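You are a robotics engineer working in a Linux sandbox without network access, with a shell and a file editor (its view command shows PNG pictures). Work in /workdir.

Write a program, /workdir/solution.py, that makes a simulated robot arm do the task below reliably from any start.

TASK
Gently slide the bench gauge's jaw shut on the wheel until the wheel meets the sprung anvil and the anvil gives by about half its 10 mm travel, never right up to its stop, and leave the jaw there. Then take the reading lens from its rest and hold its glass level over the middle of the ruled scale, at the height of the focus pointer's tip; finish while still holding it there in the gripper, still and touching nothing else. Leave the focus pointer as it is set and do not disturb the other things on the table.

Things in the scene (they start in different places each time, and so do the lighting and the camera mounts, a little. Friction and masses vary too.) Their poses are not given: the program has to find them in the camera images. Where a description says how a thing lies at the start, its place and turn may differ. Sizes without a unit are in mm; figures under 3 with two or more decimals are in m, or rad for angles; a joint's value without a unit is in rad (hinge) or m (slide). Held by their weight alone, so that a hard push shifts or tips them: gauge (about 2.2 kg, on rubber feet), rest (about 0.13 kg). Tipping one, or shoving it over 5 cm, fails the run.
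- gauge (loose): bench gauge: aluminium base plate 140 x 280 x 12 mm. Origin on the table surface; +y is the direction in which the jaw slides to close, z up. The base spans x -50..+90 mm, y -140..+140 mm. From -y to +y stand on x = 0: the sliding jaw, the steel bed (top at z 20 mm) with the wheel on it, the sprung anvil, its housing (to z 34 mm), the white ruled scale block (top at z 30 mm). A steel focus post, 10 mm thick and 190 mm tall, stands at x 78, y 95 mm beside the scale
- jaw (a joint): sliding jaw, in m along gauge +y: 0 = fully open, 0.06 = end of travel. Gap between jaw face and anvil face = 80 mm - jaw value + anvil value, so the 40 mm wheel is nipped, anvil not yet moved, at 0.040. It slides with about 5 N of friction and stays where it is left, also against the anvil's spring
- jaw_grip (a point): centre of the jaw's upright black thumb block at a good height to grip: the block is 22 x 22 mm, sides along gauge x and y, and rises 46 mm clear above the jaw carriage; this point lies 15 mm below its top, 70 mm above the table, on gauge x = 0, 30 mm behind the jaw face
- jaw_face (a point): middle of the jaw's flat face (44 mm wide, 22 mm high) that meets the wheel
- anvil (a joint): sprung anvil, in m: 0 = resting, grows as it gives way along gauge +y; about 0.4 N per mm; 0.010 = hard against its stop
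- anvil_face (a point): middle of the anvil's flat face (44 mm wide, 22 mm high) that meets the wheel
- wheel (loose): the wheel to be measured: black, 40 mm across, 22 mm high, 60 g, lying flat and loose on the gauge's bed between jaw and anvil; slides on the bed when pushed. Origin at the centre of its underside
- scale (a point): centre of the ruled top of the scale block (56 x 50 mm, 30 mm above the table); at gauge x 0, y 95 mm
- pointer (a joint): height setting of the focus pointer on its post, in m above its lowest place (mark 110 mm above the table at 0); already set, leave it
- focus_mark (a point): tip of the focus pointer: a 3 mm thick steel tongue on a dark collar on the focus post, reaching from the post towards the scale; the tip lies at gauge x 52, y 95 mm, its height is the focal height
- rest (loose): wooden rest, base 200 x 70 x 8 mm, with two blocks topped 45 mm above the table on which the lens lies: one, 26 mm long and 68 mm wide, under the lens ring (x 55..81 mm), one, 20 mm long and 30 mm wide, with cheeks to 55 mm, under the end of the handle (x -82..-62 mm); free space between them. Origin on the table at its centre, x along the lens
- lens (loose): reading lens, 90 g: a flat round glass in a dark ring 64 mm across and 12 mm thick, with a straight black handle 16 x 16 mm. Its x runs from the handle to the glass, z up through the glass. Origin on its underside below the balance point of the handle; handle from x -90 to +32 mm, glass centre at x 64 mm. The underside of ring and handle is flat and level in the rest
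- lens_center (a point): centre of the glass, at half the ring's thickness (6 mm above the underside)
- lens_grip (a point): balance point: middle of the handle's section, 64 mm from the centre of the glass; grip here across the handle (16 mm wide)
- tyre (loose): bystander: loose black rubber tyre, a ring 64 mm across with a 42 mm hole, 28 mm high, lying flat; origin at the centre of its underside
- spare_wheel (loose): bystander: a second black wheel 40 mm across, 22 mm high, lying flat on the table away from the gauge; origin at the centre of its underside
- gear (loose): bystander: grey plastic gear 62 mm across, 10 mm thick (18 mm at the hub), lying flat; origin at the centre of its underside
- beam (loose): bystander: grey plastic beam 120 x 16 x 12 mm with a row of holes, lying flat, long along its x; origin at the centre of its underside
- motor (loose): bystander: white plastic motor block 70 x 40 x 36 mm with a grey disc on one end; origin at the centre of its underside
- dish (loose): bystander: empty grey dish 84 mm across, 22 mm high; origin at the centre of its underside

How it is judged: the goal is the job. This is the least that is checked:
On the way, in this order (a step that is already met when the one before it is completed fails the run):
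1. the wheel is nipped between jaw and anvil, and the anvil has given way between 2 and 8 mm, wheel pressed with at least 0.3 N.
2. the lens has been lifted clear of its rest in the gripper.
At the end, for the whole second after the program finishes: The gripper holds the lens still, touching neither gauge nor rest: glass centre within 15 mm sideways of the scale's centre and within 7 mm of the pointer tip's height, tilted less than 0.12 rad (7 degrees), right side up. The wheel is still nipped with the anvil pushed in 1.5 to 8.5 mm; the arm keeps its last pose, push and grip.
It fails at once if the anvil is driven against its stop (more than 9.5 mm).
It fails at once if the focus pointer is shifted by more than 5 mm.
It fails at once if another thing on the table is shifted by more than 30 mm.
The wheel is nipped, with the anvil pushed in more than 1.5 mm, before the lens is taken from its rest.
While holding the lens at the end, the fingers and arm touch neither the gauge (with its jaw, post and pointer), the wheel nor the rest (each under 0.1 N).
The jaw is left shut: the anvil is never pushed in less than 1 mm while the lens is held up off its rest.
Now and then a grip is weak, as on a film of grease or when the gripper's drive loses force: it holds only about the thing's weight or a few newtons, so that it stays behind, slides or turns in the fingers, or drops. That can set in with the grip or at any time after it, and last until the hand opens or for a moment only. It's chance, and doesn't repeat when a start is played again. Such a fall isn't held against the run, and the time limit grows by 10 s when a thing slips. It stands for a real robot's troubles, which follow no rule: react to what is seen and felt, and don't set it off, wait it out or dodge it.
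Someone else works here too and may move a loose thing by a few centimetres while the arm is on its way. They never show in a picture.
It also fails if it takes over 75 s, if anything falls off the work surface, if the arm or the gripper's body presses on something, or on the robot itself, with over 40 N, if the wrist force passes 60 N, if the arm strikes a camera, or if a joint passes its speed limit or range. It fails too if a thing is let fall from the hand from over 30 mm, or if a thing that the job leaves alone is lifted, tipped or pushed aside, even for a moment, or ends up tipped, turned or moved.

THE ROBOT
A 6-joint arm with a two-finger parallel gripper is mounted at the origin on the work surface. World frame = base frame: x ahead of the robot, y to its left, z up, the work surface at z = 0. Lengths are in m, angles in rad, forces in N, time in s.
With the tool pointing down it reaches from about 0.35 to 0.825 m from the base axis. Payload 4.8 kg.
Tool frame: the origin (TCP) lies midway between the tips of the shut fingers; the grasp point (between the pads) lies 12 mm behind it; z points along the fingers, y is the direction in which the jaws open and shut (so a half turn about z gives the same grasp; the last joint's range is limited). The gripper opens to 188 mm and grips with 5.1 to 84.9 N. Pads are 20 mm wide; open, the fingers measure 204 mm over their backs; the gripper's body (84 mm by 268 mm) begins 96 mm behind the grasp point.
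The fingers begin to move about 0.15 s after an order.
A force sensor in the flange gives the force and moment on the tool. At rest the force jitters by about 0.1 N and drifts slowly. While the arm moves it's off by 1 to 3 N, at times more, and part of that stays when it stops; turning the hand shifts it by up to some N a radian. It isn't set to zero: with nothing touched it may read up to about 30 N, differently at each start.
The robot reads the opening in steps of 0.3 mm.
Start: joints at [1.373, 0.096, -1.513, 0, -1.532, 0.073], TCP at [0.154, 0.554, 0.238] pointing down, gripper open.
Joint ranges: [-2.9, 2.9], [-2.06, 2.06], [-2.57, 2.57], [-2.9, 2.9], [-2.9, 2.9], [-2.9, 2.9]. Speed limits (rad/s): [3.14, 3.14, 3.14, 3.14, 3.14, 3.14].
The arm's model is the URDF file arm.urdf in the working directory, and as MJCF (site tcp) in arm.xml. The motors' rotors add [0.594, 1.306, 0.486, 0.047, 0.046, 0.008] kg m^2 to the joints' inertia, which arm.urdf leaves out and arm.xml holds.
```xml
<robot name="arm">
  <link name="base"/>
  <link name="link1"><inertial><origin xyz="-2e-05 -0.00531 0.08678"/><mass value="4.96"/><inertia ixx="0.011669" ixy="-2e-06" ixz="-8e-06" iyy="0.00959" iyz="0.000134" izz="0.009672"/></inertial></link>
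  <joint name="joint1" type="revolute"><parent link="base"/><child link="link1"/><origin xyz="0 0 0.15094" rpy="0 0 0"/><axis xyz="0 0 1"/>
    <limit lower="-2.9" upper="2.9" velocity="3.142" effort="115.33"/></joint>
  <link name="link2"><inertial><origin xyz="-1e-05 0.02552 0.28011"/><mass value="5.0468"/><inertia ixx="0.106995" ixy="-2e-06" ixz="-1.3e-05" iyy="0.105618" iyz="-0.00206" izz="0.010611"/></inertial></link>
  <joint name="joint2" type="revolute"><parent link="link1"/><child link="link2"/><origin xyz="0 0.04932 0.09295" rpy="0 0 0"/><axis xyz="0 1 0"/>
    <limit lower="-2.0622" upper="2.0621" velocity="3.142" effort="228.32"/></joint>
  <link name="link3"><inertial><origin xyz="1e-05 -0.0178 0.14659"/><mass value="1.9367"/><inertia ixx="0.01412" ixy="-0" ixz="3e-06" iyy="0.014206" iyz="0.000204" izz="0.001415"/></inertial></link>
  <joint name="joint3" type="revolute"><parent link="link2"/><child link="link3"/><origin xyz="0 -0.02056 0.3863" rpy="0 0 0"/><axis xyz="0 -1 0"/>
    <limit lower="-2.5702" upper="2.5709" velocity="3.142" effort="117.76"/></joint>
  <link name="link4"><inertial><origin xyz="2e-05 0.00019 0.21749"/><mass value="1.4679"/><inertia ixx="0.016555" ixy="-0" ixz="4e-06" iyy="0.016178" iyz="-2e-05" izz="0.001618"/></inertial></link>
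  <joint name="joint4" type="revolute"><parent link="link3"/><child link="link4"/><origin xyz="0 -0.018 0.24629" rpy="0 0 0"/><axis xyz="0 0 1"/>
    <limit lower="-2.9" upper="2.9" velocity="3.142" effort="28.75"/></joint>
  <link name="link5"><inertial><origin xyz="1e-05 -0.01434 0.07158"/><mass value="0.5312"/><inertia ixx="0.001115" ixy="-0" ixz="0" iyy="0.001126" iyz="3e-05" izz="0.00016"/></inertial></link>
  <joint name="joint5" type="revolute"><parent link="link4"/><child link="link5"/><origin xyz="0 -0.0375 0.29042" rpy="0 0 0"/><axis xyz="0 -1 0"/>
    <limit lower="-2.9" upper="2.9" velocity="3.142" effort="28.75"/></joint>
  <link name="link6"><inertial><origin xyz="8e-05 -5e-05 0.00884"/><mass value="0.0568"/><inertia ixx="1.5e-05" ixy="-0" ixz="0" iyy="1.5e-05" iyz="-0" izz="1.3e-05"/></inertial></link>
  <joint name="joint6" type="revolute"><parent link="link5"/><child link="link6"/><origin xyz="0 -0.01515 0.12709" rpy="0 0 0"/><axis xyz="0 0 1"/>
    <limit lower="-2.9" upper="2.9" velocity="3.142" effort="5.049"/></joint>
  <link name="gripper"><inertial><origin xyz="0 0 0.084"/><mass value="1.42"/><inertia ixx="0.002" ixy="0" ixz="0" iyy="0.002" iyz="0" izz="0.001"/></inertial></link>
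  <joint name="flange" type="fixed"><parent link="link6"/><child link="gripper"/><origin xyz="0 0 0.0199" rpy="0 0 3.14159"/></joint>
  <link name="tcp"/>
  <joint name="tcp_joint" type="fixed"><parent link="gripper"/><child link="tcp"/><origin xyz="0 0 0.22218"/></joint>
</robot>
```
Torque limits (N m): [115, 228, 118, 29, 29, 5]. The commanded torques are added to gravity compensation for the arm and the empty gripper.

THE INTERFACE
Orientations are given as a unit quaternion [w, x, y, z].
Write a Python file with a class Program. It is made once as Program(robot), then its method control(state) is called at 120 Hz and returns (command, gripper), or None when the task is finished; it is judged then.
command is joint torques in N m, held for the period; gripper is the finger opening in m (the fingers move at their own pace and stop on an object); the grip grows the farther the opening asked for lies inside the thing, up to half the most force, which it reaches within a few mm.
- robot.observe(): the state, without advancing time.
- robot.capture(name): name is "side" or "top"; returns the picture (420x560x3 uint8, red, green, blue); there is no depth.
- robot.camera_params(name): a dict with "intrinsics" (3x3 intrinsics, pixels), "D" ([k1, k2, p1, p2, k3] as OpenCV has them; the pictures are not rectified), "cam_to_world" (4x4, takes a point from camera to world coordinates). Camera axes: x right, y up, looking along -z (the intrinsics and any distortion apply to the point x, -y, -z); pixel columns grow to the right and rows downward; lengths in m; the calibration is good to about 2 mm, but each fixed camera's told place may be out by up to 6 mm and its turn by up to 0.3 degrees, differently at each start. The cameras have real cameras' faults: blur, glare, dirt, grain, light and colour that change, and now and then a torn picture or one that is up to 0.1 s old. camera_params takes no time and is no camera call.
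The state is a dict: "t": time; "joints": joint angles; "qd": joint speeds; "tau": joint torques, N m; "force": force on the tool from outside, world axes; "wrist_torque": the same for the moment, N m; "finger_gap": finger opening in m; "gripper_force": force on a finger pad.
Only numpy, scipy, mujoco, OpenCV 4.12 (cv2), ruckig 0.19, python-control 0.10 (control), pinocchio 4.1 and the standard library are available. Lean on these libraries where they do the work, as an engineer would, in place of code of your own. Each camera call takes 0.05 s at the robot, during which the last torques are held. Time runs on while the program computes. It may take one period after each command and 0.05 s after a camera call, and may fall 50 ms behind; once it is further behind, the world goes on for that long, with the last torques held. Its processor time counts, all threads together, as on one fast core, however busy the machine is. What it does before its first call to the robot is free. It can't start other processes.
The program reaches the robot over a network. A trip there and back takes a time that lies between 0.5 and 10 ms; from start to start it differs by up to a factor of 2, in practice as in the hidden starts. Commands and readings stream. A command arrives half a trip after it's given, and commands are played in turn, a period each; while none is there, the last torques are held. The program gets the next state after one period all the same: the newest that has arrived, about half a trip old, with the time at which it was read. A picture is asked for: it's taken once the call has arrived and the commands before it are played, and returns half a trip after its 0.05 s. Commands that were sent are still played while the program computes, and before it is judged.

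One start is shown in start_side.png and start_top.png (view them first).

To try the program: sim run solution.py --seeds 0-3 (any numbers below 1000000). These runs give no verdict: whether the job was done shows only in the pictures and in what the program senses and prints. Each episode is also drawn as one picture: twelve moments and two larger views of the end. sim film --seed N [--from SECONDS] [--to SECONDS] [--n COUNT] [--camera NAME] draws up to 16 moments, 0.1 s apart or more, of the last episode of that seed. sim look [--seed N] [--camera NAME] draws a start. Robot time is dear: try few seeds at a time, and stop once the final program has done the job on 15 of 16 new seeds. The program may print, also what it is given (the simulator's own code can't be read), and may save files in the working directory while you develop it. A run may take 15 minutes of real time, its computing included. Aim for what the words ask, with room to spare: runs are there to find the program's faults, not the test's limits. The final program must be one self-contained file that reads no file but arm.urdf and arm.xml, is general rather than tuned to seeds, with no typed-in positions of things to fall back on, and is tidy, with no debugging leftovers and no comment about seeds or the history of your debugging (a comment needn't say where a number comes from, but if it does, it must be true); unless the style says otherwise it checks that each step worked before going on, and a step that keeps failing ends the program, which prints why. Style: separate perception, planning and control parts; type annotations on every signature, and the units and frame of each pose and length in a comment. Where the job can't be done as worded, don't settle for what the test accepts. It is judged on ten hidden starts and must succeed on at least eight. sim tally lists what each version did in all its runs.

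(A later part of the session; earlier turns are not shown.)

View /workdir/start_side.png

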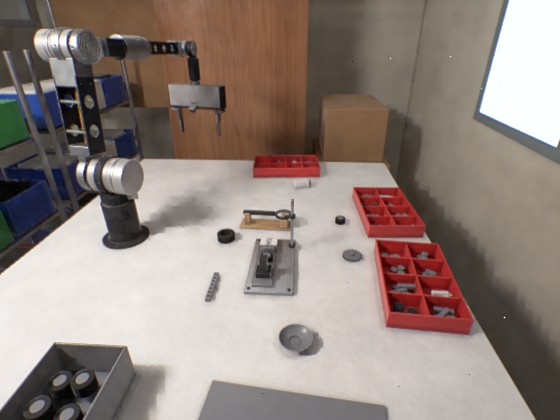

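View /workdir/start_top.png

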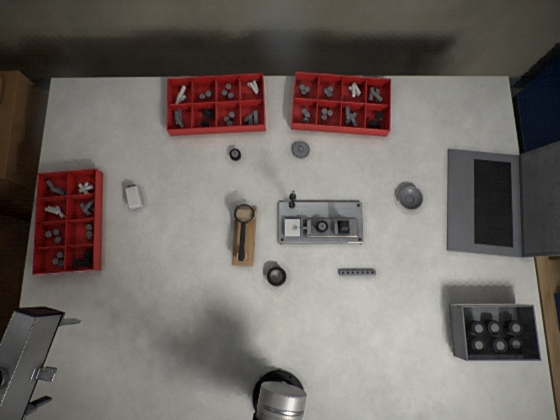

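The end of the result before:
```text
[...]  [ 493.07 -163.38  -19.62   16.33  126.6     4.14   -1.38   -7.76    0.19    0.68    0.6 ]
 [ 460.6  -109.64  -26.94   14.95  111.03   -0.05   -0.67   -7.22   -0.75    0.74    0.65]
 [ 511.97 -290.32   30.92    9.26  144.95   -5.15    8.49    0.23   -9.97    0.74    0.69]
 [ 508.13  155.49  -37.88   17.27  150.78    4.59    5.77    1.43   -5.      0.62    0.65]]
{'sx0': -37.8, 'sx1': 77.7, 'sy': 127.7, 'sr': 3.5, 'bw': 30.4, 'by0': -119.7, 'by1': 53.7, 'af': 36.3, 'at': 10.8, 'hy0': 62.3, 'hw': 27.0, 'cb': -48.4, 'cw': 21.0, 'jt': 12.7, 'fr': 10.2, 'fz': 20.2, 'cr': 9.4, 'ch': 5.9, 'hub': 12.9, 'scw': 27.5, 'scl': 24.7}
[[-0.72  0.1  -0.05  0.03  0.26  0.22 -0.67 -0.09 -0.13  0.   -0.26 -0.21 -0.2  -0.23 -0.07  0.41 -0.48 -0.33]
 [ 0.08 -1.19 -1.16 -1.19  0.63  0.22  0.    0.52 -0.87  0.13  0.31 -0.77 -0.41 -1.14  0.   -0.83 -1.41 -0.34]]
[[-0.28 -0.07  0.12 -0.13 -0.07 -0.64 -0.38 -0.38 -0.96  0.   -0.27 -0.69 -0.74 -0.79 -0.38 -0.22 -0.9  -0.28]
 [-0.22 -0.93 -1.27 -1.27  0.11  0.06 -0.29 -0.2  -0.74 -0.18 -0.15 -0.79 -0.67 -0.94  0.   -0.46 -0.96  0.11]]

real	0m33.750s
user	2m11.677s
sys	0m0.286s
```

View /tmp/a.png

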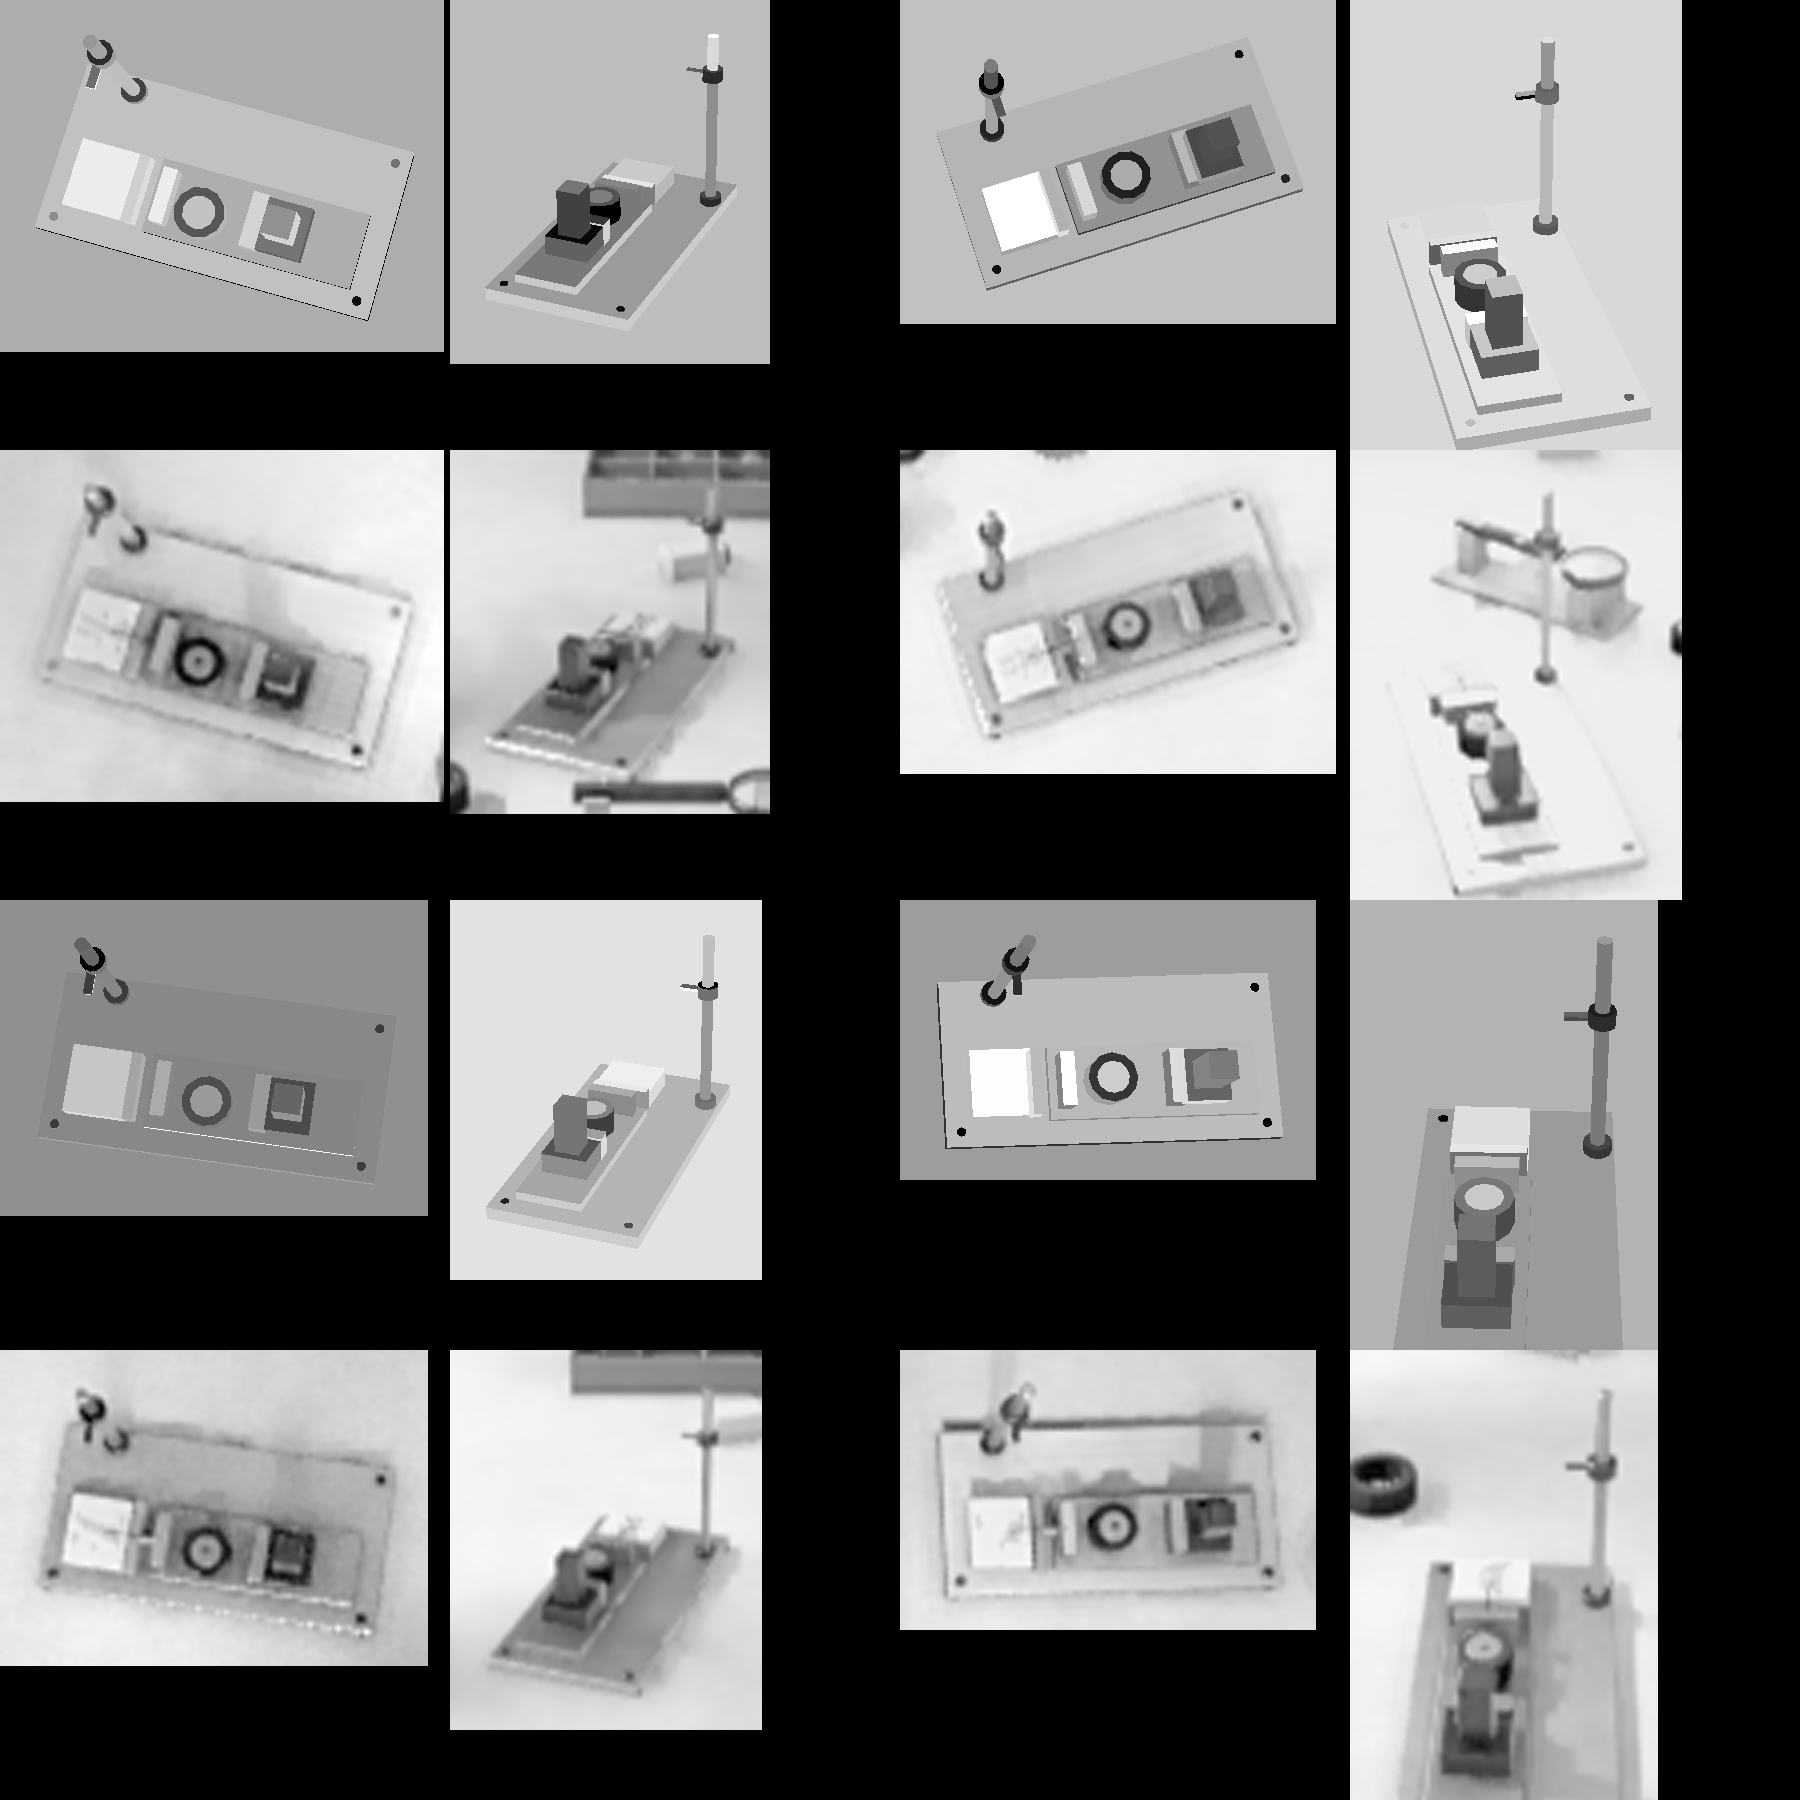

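```bash
cd /workdir; cat > dev/ident.py <<'E'
import numpy as np, pickle, time, os, mujoco
class Program:
    def __init__(s, robot):
        s.m=mujoco.MjModel.from_xml_path('arm.xml');s.m.opt.gravity[:]=0;s.d=mujoco.MjData(s.m)
        s.r=robot; s.q0=robot.observe()['joints'];s.log=[];s.I=np.zeros(6)
        print({k:v for k,v in os.environ.items() if 'THREAD' in k})
    def control(s,st):
        t=st['t'];k=int(t//3);u=t%3
        if k>=4:
            pickle.dump(s.log,open('/workdir/data/ident.pkl','wb'));return None
        w=[15,22,22,28][k];A=np.array([-.5,-.15,.15,.3,.2,.5])*[1,1,.05,1][k]/2
        om=2*np.pi/2.4
        if u<2.4: q=s.q0+A*(1-np.cos(om*u));v=A*om*np.sin(om*u);a=A*om*om*np.cos(om*u)
        else: q=s.q0;v=a=np.zeros(6)
        s.d.qpos[:]=st['joints'];s.d.qvel[:]=v;mujoco.mj_forward(s.m,s.d);M=np.zeros((6,6));mujoco.mj_fullM(s.m,M,s.d.qM) if hasattr(s.d,'qM') else mujoco.mj_fullM(s.m,s.d,M)
        e=q-st['joints']
        tau=M@(a+w*w*e+1.5*w*(v-st['qd']))+s.d.qfrc_bias
        s.log.append(dict(st,ref=q,cmd=tau,v=v,M=M,ff=M@a+s.d.qfrc_bias))
        return tau,(0.188 if k==0 else 0.0 if k==1 else .06)
E
sim run dev/ident.py --seeds 0; python -c "import matplotlib" ; python -c "import mujoco;print(mujoco.__version__)"
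cat > dev/plot.py <<'E'
import cv2,numpy as np
COL=[(255,0,0),(0,150,0),(0,0,255),(200,0,200),(0,180,200),(0,0,0)]
def plot(t,rows,f='/tmp/p.png',W=1600,H=200):
    out=[]
    for name,Y in rows.items():
        Y=np.array(Y,float).reshape(len(t),-1);im=np.full((H,W,3),255,np.uint8);lo,hi=np.nanmin(Y),np.nanmax(Y)+1e-9
        for x in np.arange(np.ceil(t[0]),t[-1]):
            u=int((x-t[0])/(t[-1]-t[0])*W);cv2.line(im,(u,0),(u,H),(220,220,220));cv2.putText(im,'%d'%x,(u,H-2),0,.35,(90,90,90))
        for y in np.linspace(lo,hi,5):
            v=int(H-10-(y-lo)/(hi-lo)*(H-20));cv2.line(im,(0,v),(W,v),(230,230,230));cv2.putText(im,'%.3g'%y,(2,v+4),0,.4,(0,0,0))
        for i,y in enumerate(Y.T): cv2.polylines(im,[np.c_[(t-t[0])/(t[-1]-t[0])*W,H-10-(y-lo)/(hi-lo)*(H-20)].astype(np.int32)],False,COL[i%6],1,16)
        cv2.putText(im,name,(70,16),0,.5,(0,0,0));out.append(im)
    cv2.imwrite(f,np.vstack(out))
E
cd dev; python -c "
from plot import *;import pickle
L=pickle.load(open('../data/ident.pkl','rb'));g=lambda k:np.array([l[k] for l in L])
t=g('t');print(np.unique(np.diff(t).round(4),return_counts=True),t[:5],np.diag(L[0]['M']))
plot(t,dict(err=g('ref')-g('joints'),fb=(g('cmd')-g('ff'))[:,:3],fb2=(g('cmd')-g('ff'))[:,3:],verr=g('v')-g('qd'),F=g('force')-g('force')[0],T=g('wrist_torque'),gap=g('finger_gap'),gf=g('gripper_force')))
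qd=g('qd');acc=np.gradient(qd,t,axis=0)
for j in range(6):
    m=abs(qd[:,j])>.005;A=np.c_[np.sign(qd[m,j]),qd[m,j],np.ones(m.sum())];print(j,np.linalg.lstsq(A,(g('cmd')-g('ff'))[m,j])[0])
"
```

View /tmp/p.png

```text
seed 0: stopped at 0.00 s: the program stopped with an error, or used up its computing time (0.0 s)
  peaks (forces smoothed over 0.04 s; joint_speed as a share of its limit): {'wrist_N': 0.0, 'joint_speed': 0.0}
  printed:
    Traceback (most recent call last):
      File "/workdir/dev/ident.py", line 15, in control
        s.d.qpos[:]=st['joints'];s.d.qvel[:]=v;mujoco.mj_forward(s.m,s.d);M=np.zeros((6,6));mujoco.mj_fullM(s.m,M,s.d.qM) if hasattr(s.d,'qM') else mujoco.mj_fullM(s.m,s.d,M)
                                                                                            ~~~~~~~~~~~~~~~^^^^^^^^^^^^^^
    TypeError: mj_fullM(): incompatible function arguments. The following argument types are supported:
        1. (m: mujoco._structs.MjModel, d: mujoco._structs.MjData, dst: typing.Annotated[numpy.typing.NDArray[numpy.float64], "[m, n]", "flags.writeable", "flags.c_contiguous"]) -> None
    
    Invoked with: <mujoco._structs.MjModel object at 0x7f1a52f62ff0>, array([[0., 0., 0., 0., 0., 0.],
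           [0., 0., 0., 0., 0., 0.],
           [0., 0., 0., 0., 0., 0.],
           [0., 0., 0., 0., 0., 0.],
           [0., 0., 0., 0., 0., 0.],
           [0., 0., 0., 0., 0., 0.]]), array([ 1.78021616e+00,  3.47895683e+00, -1.07075009e-01,  1.55189908e+00,
           -9.62774025e-01,  1.69594984e-02,  1.36562208e-01, -5.62951304e-02,
            5.83608753e-02,  2.14043934e-01,  1.28478259e-01, -8.28684609e-04,
            9.12114621e-02,  5.25323723e-02,  1.52527991e-02,  8.62300051e-03,
           -3.39863340e-07,  4.33370713e-05, -4.83257008e-06,  3.87055049e-06,
           -1.01035111e-03])
    {'OPENBLAS_NUM_THREADS': '1', 'OPENCV_FOR_THREADS_NUM': '1', 'OMP_NUM_THREADS': '1'}
1 run
3.10.0
Traceback (most recent call last):
  File "<string>", line 3, in <module>
    L=pickle.load(open('../data/ident.pkl','rb'));g=lambda k:np.array([l[k] for l in L])
                  ~~~~^^^^^^^^^^^^^^^^^^^^^^^^^^
FileNotFoundError: [Errno 2] No such file or directory: '../data/ident.pkl'
```

```text
The path /tmp/p.png does not exist. Please provide a valid path.
```

```bash
cd /workdir; sed -i "s/mujoco.mj_fullM(s.m,M,s.d.qM) if hasattr(s.d,'qM') else //" dev/ident.py; sim run dev/ident.py --seeds 0; cd dev; cat > idp.py <<'E'
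from plot import *;import pickle
L=pickle.load(open('../data/ident.pkl','rb'));g=lambda k:np.array([l[k] for l in L])
t=g('t');print(np.unique(np.diff(t).round(4),return_counts=True),t[:5],np.diag(L[0]['M']))
plot(t,dict(err=g('ref')-g('joints'),fb=(g('cmd')-g('ff'))[:,:3],fb2=(g('cmd')-g('ff'))[:,3:],verr=g('v')-g('qd'),F=g('force')-g('force')[0],T=g('wrist_torque'),gap=g('finger_gap'),gf=g('gripper_force')))
qd=g('qd');acc=np.gradient(qd,t,axis=0)
for j in range(6):
    m=abs(qd[:,j])>.005;A=np.c_[np.sign(qd[m,j]),qd[m,j],np.ones(m.sum())];print(j,np.linalg.lstsq(A,(g('cmd')-g('ff'))[m,j])[0])
E
python idp.py
```

View /tmp/p.png

```text
seed 0: ran (13.3 s)
  peaks (forces smoothed over 0.04 s; joint_speed as a share of its limit): {'wrist_N': 5.91, 'joint_speed': 0.22}
  printed:
    {'OPENBLAS_NUM_THREADS': '1', 'OPENCV_FOR_THREADS_NUM': '1', 'OMP_NUM_THREADS': '1'}
seed 0 drawn, picture: /workdir/pics/film_18_0.png
1 run
(array([0.0083, 0.0084]), array([959, 480])) [0.     0.0083 0.0167 0.025  0.0333] [1.78021616 3.47895683 1.55189908 0.13656221 0.12847826 0.008623  ]
0 [ 4.69798941  1.7148969  -0.01506985]
1 [12.22715615 -3.1762801   0.04873962]
2 [ 6.24692325 -0.51028565 -0.04797599]
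3 [ 0.96673832  0.32989519 -0.00400918]
4 [0.91902853 0.40186015 0.01924455]
5 [ 1.46698297e-01  4.56693607e-01 -1.42653246e-04]
```

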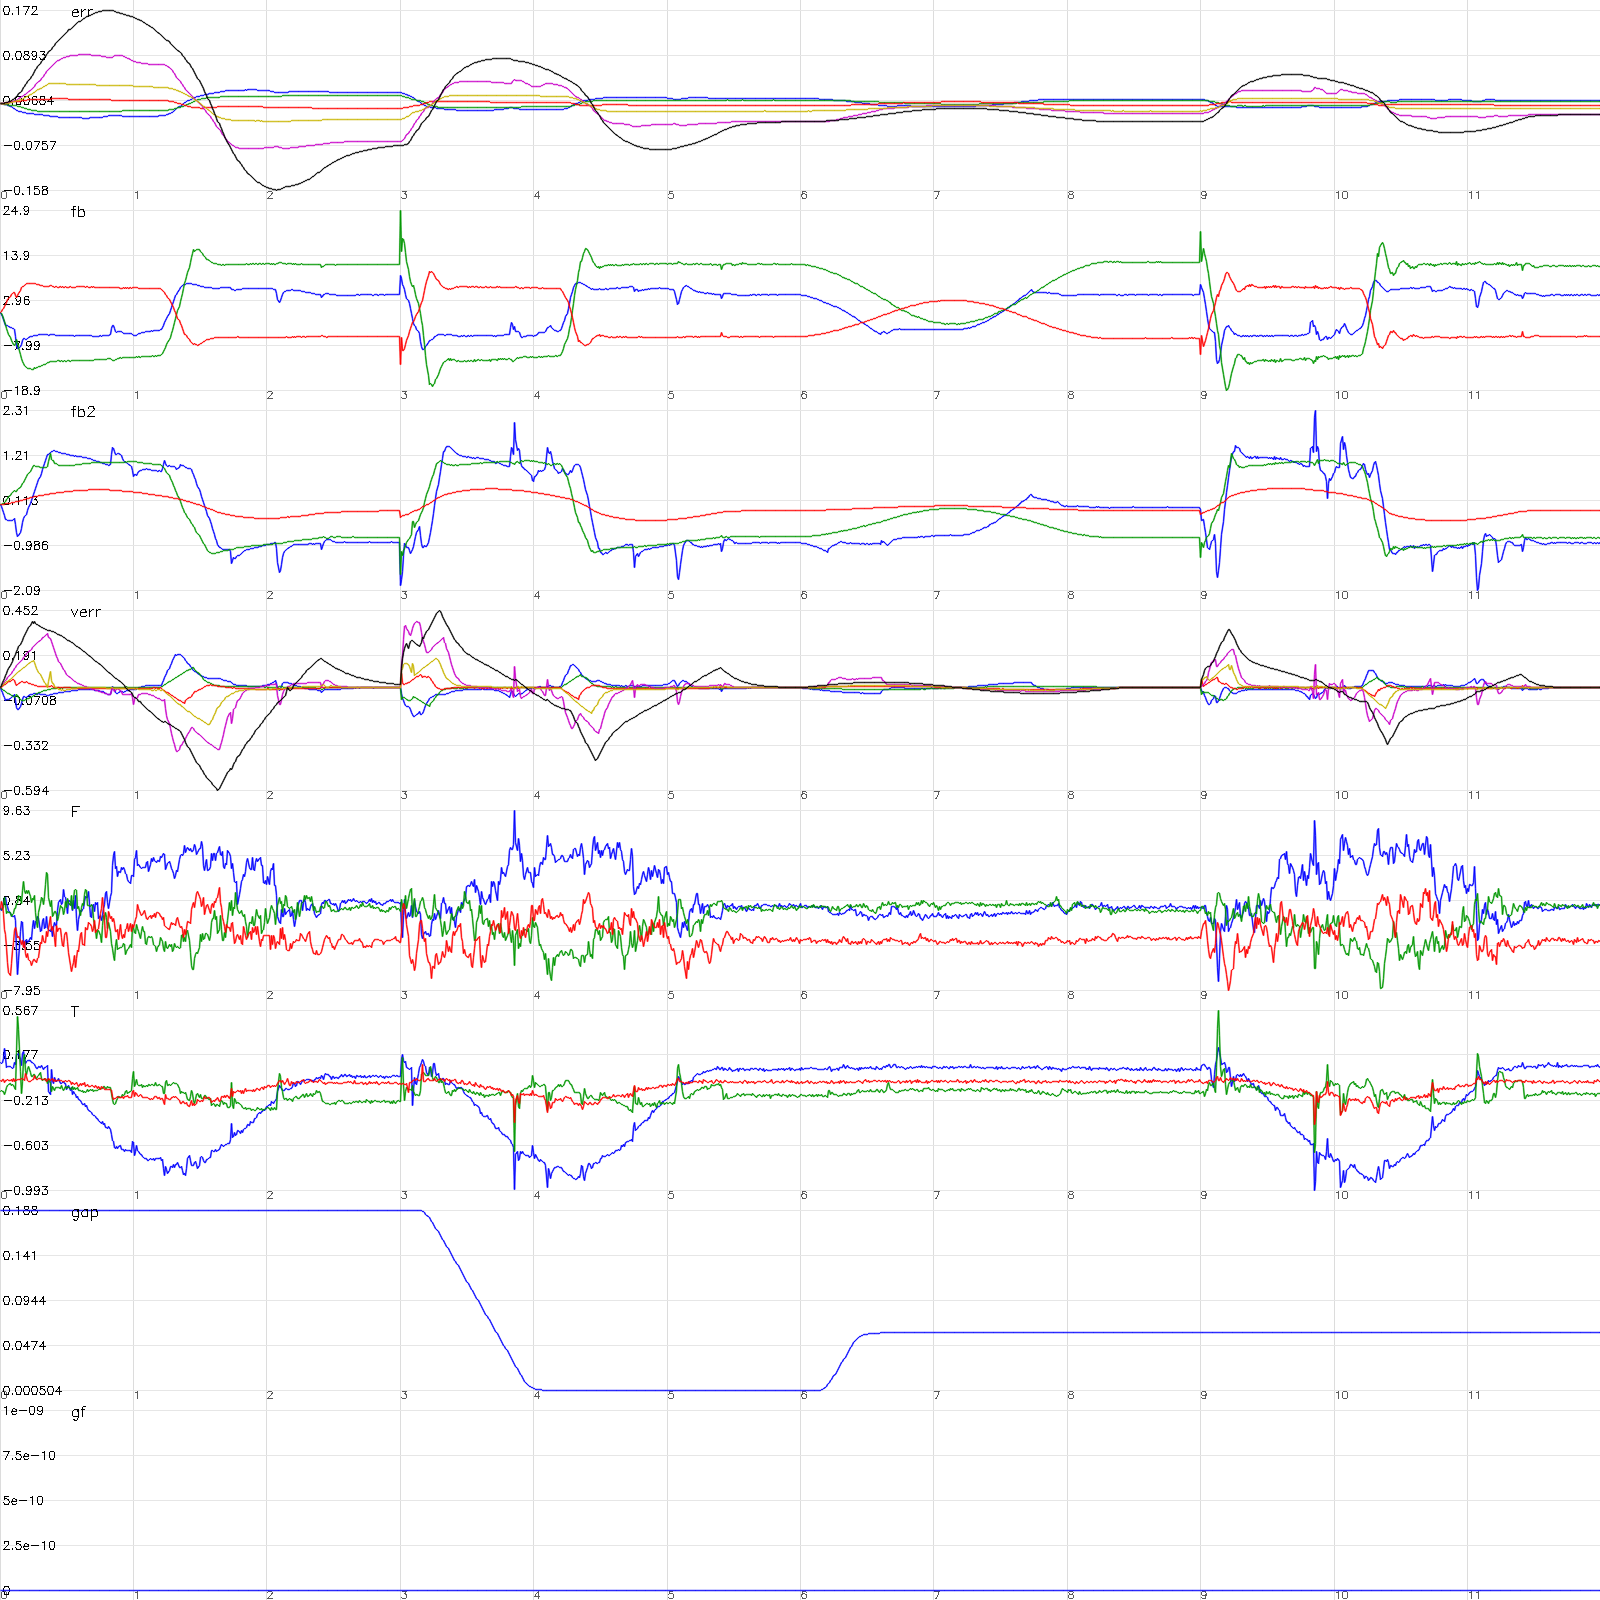

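```bash
cd /workdir/dev; python -c "
from plot import *;import pickle
L=pickle.load(open('../data/ident.pkl','rb'))[350:650];g=lambda k:np.array([l[k] for l in L])
t=g('t');q=g('joints');qd=g('qd');d=q-q[0]-np.cumsum(qd,0)/120+qd/240
plot(t,dict(e4=(g('ref')-q)[:,3],qd4=qd[:,3],qd=qd[:,[0,1,2,4]],drift=d,tau4=np.c_[g('tau')[:,3],g('cmd')[:,3]],tau1=np.c_[g('tau')[:,0],g('cmd')[:,0]],tau5=np.c_[g('tau')[:,4],g('cmd')[:,4]]))
print(q[-5:],qd[-5:])"
```

View /tmp/p.png

View /workdir/pics/film_18_0.png

```text
[[ 1.36181418  0.09368071 -1.51494785  0.04002587 -1.51439689  0.12829576]
 [ 1.36212165  0.09376387 -1.51502109  0.0396856  -1.51456968  0.12695631]
 [ 1.36236089  0.09379257 -1.51504287  0.03941558 -1.51464464  0.12572791]
 [ 1.36246871  0.09383269 -1.5150843   0.0392949  -1.51473983  0.12461973]
 [ 1.36247437  0.09378747 -1.51512452  0.03923677 -1.51470182  0.12360225]] [[ 4.93502165e-02  1.33457986e-02 -1.24566145e-02 -3.99284261e-02
  -2.10994998e-02 -1.50281640e-01]
 [ 3.49719490e-02  8.59029080e-03 -8.02998261e-03 -3.37722770e-02
  -1.61055639e-02 -1.39246442e-01]
 [ 2.17336343e-02  5.03464514e-03 -3.52818733e-03 -2.45473499e-02
  -1.04876959e-02 -1.27343162e-01]
 [ 6.41916790e-03  7.97903224e-04 -8.34125692e-05 -1.74918789e-02
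  -6.57821010e-03 -1.15718574e-01]
 [ 1.95715781e-02  7.24089767e-03 -1.25040390e-02  3.57726027e-04
  -8.16472924e-03 -1.11557343e-01]]
```

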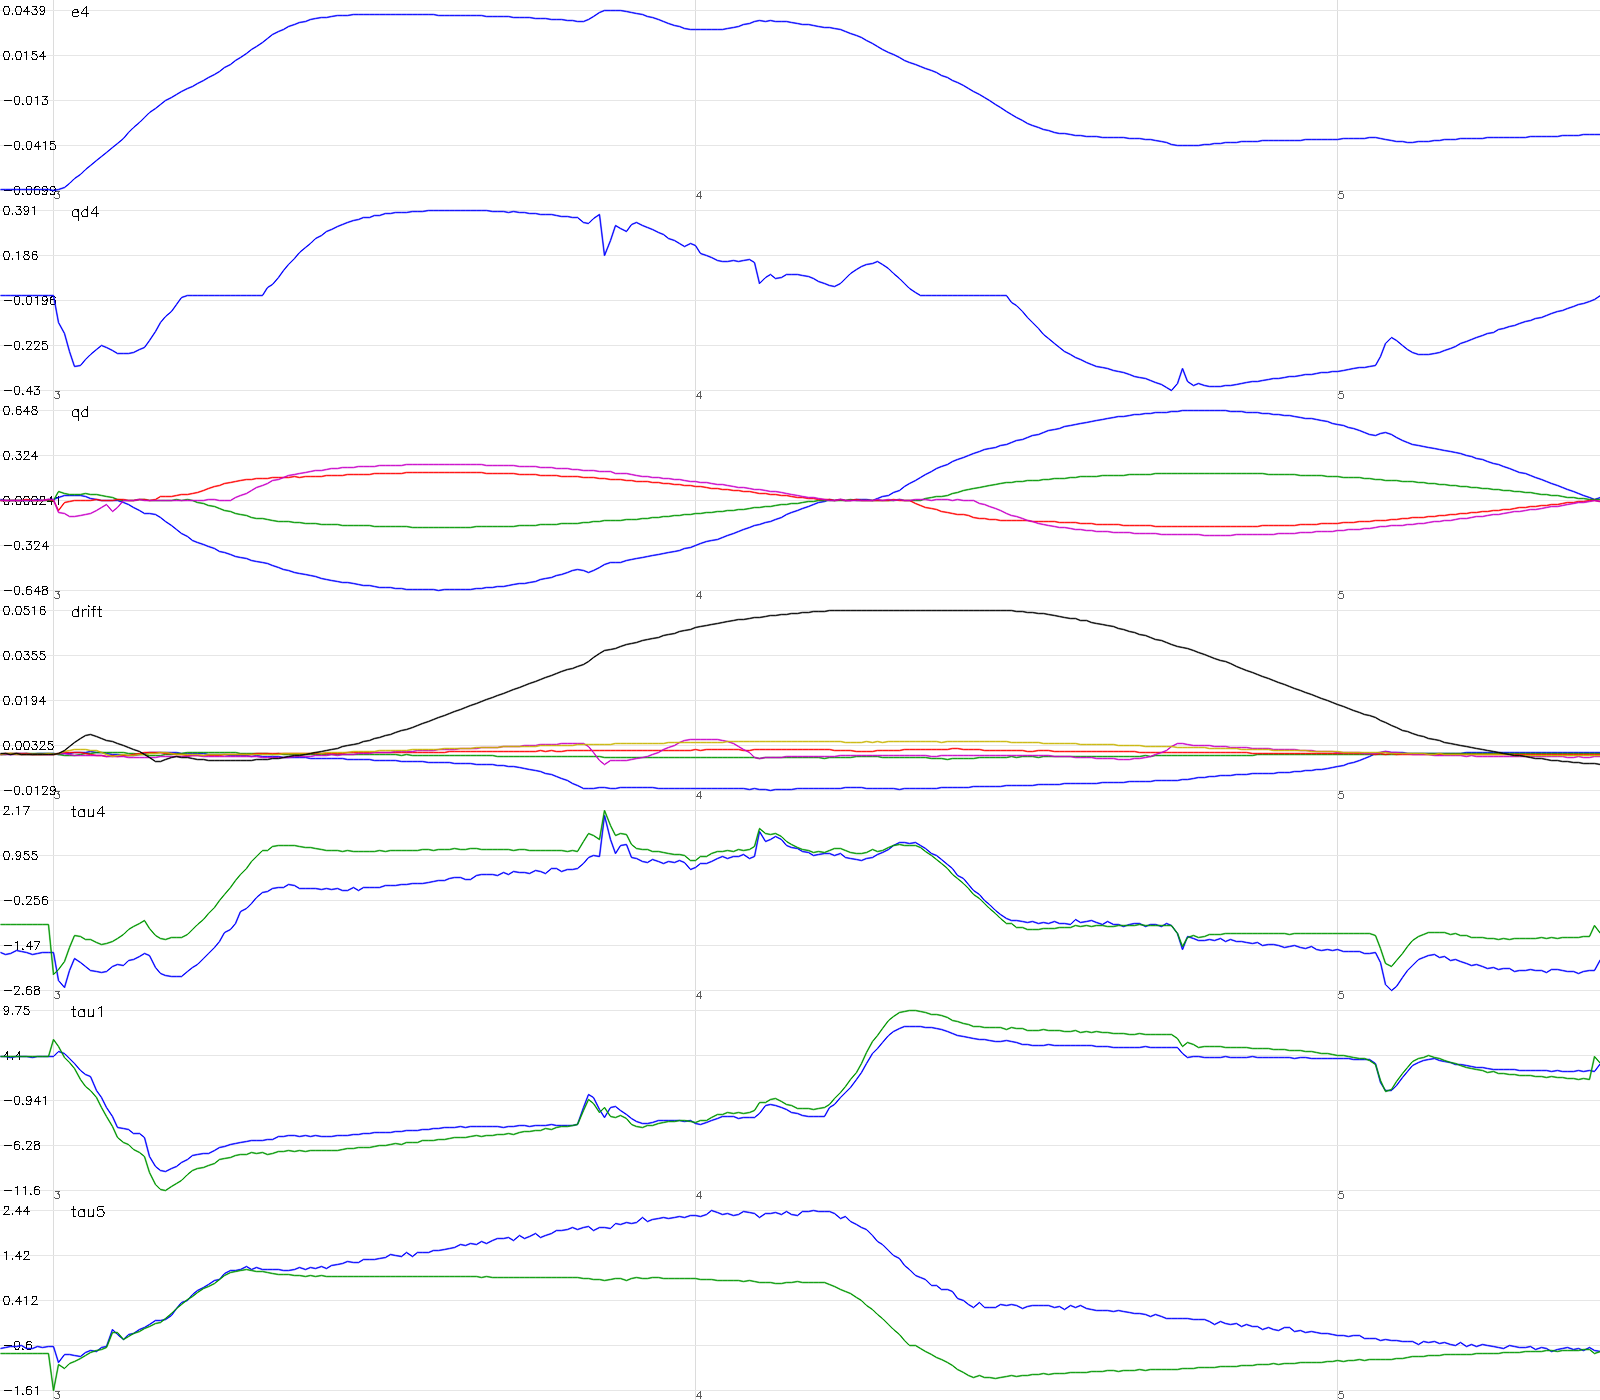

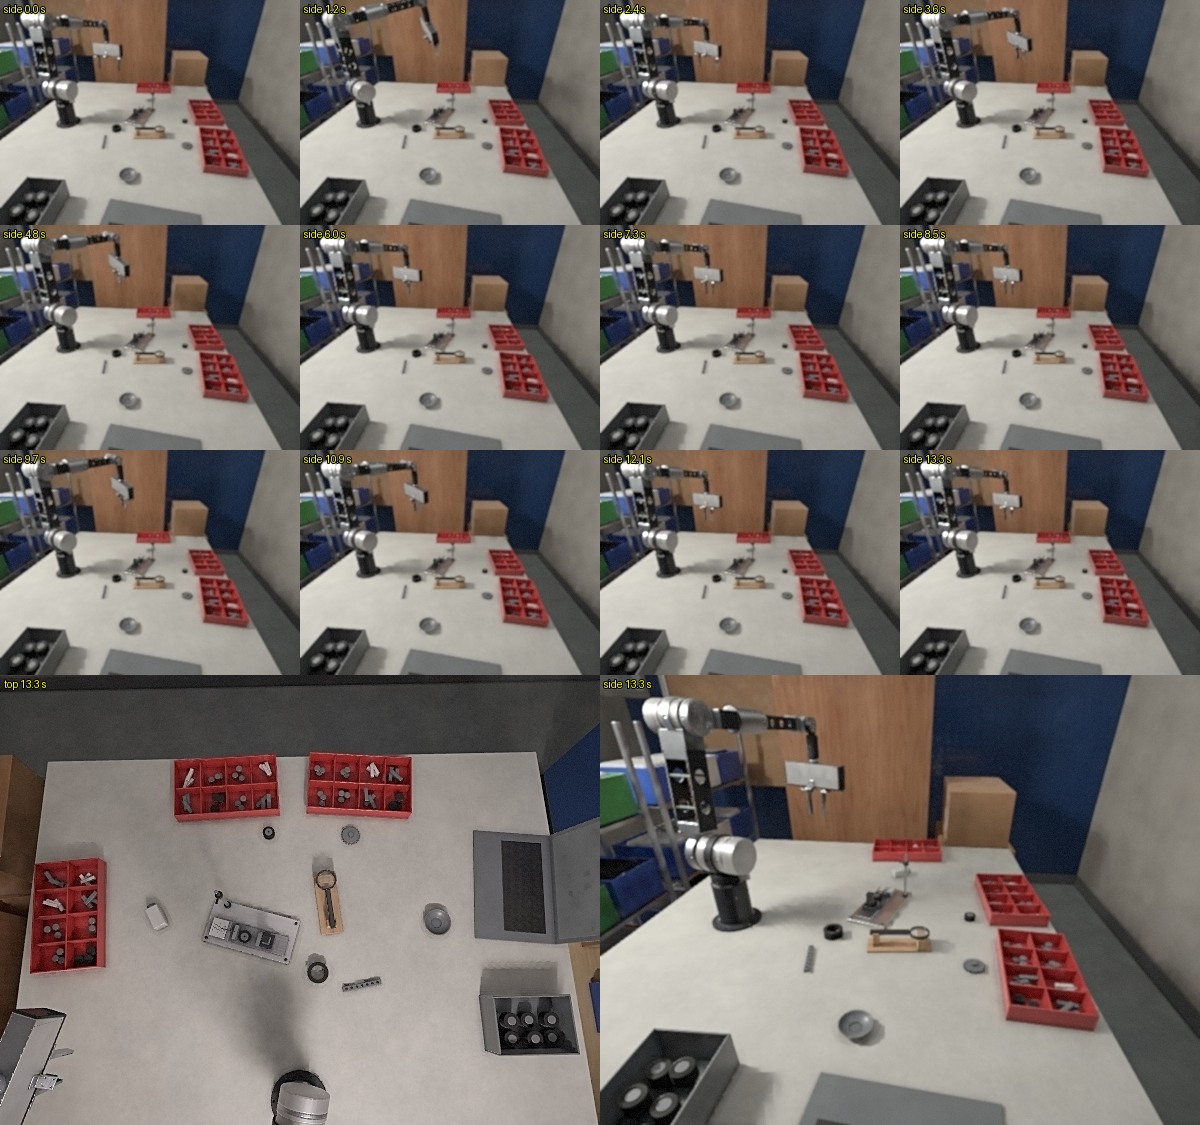

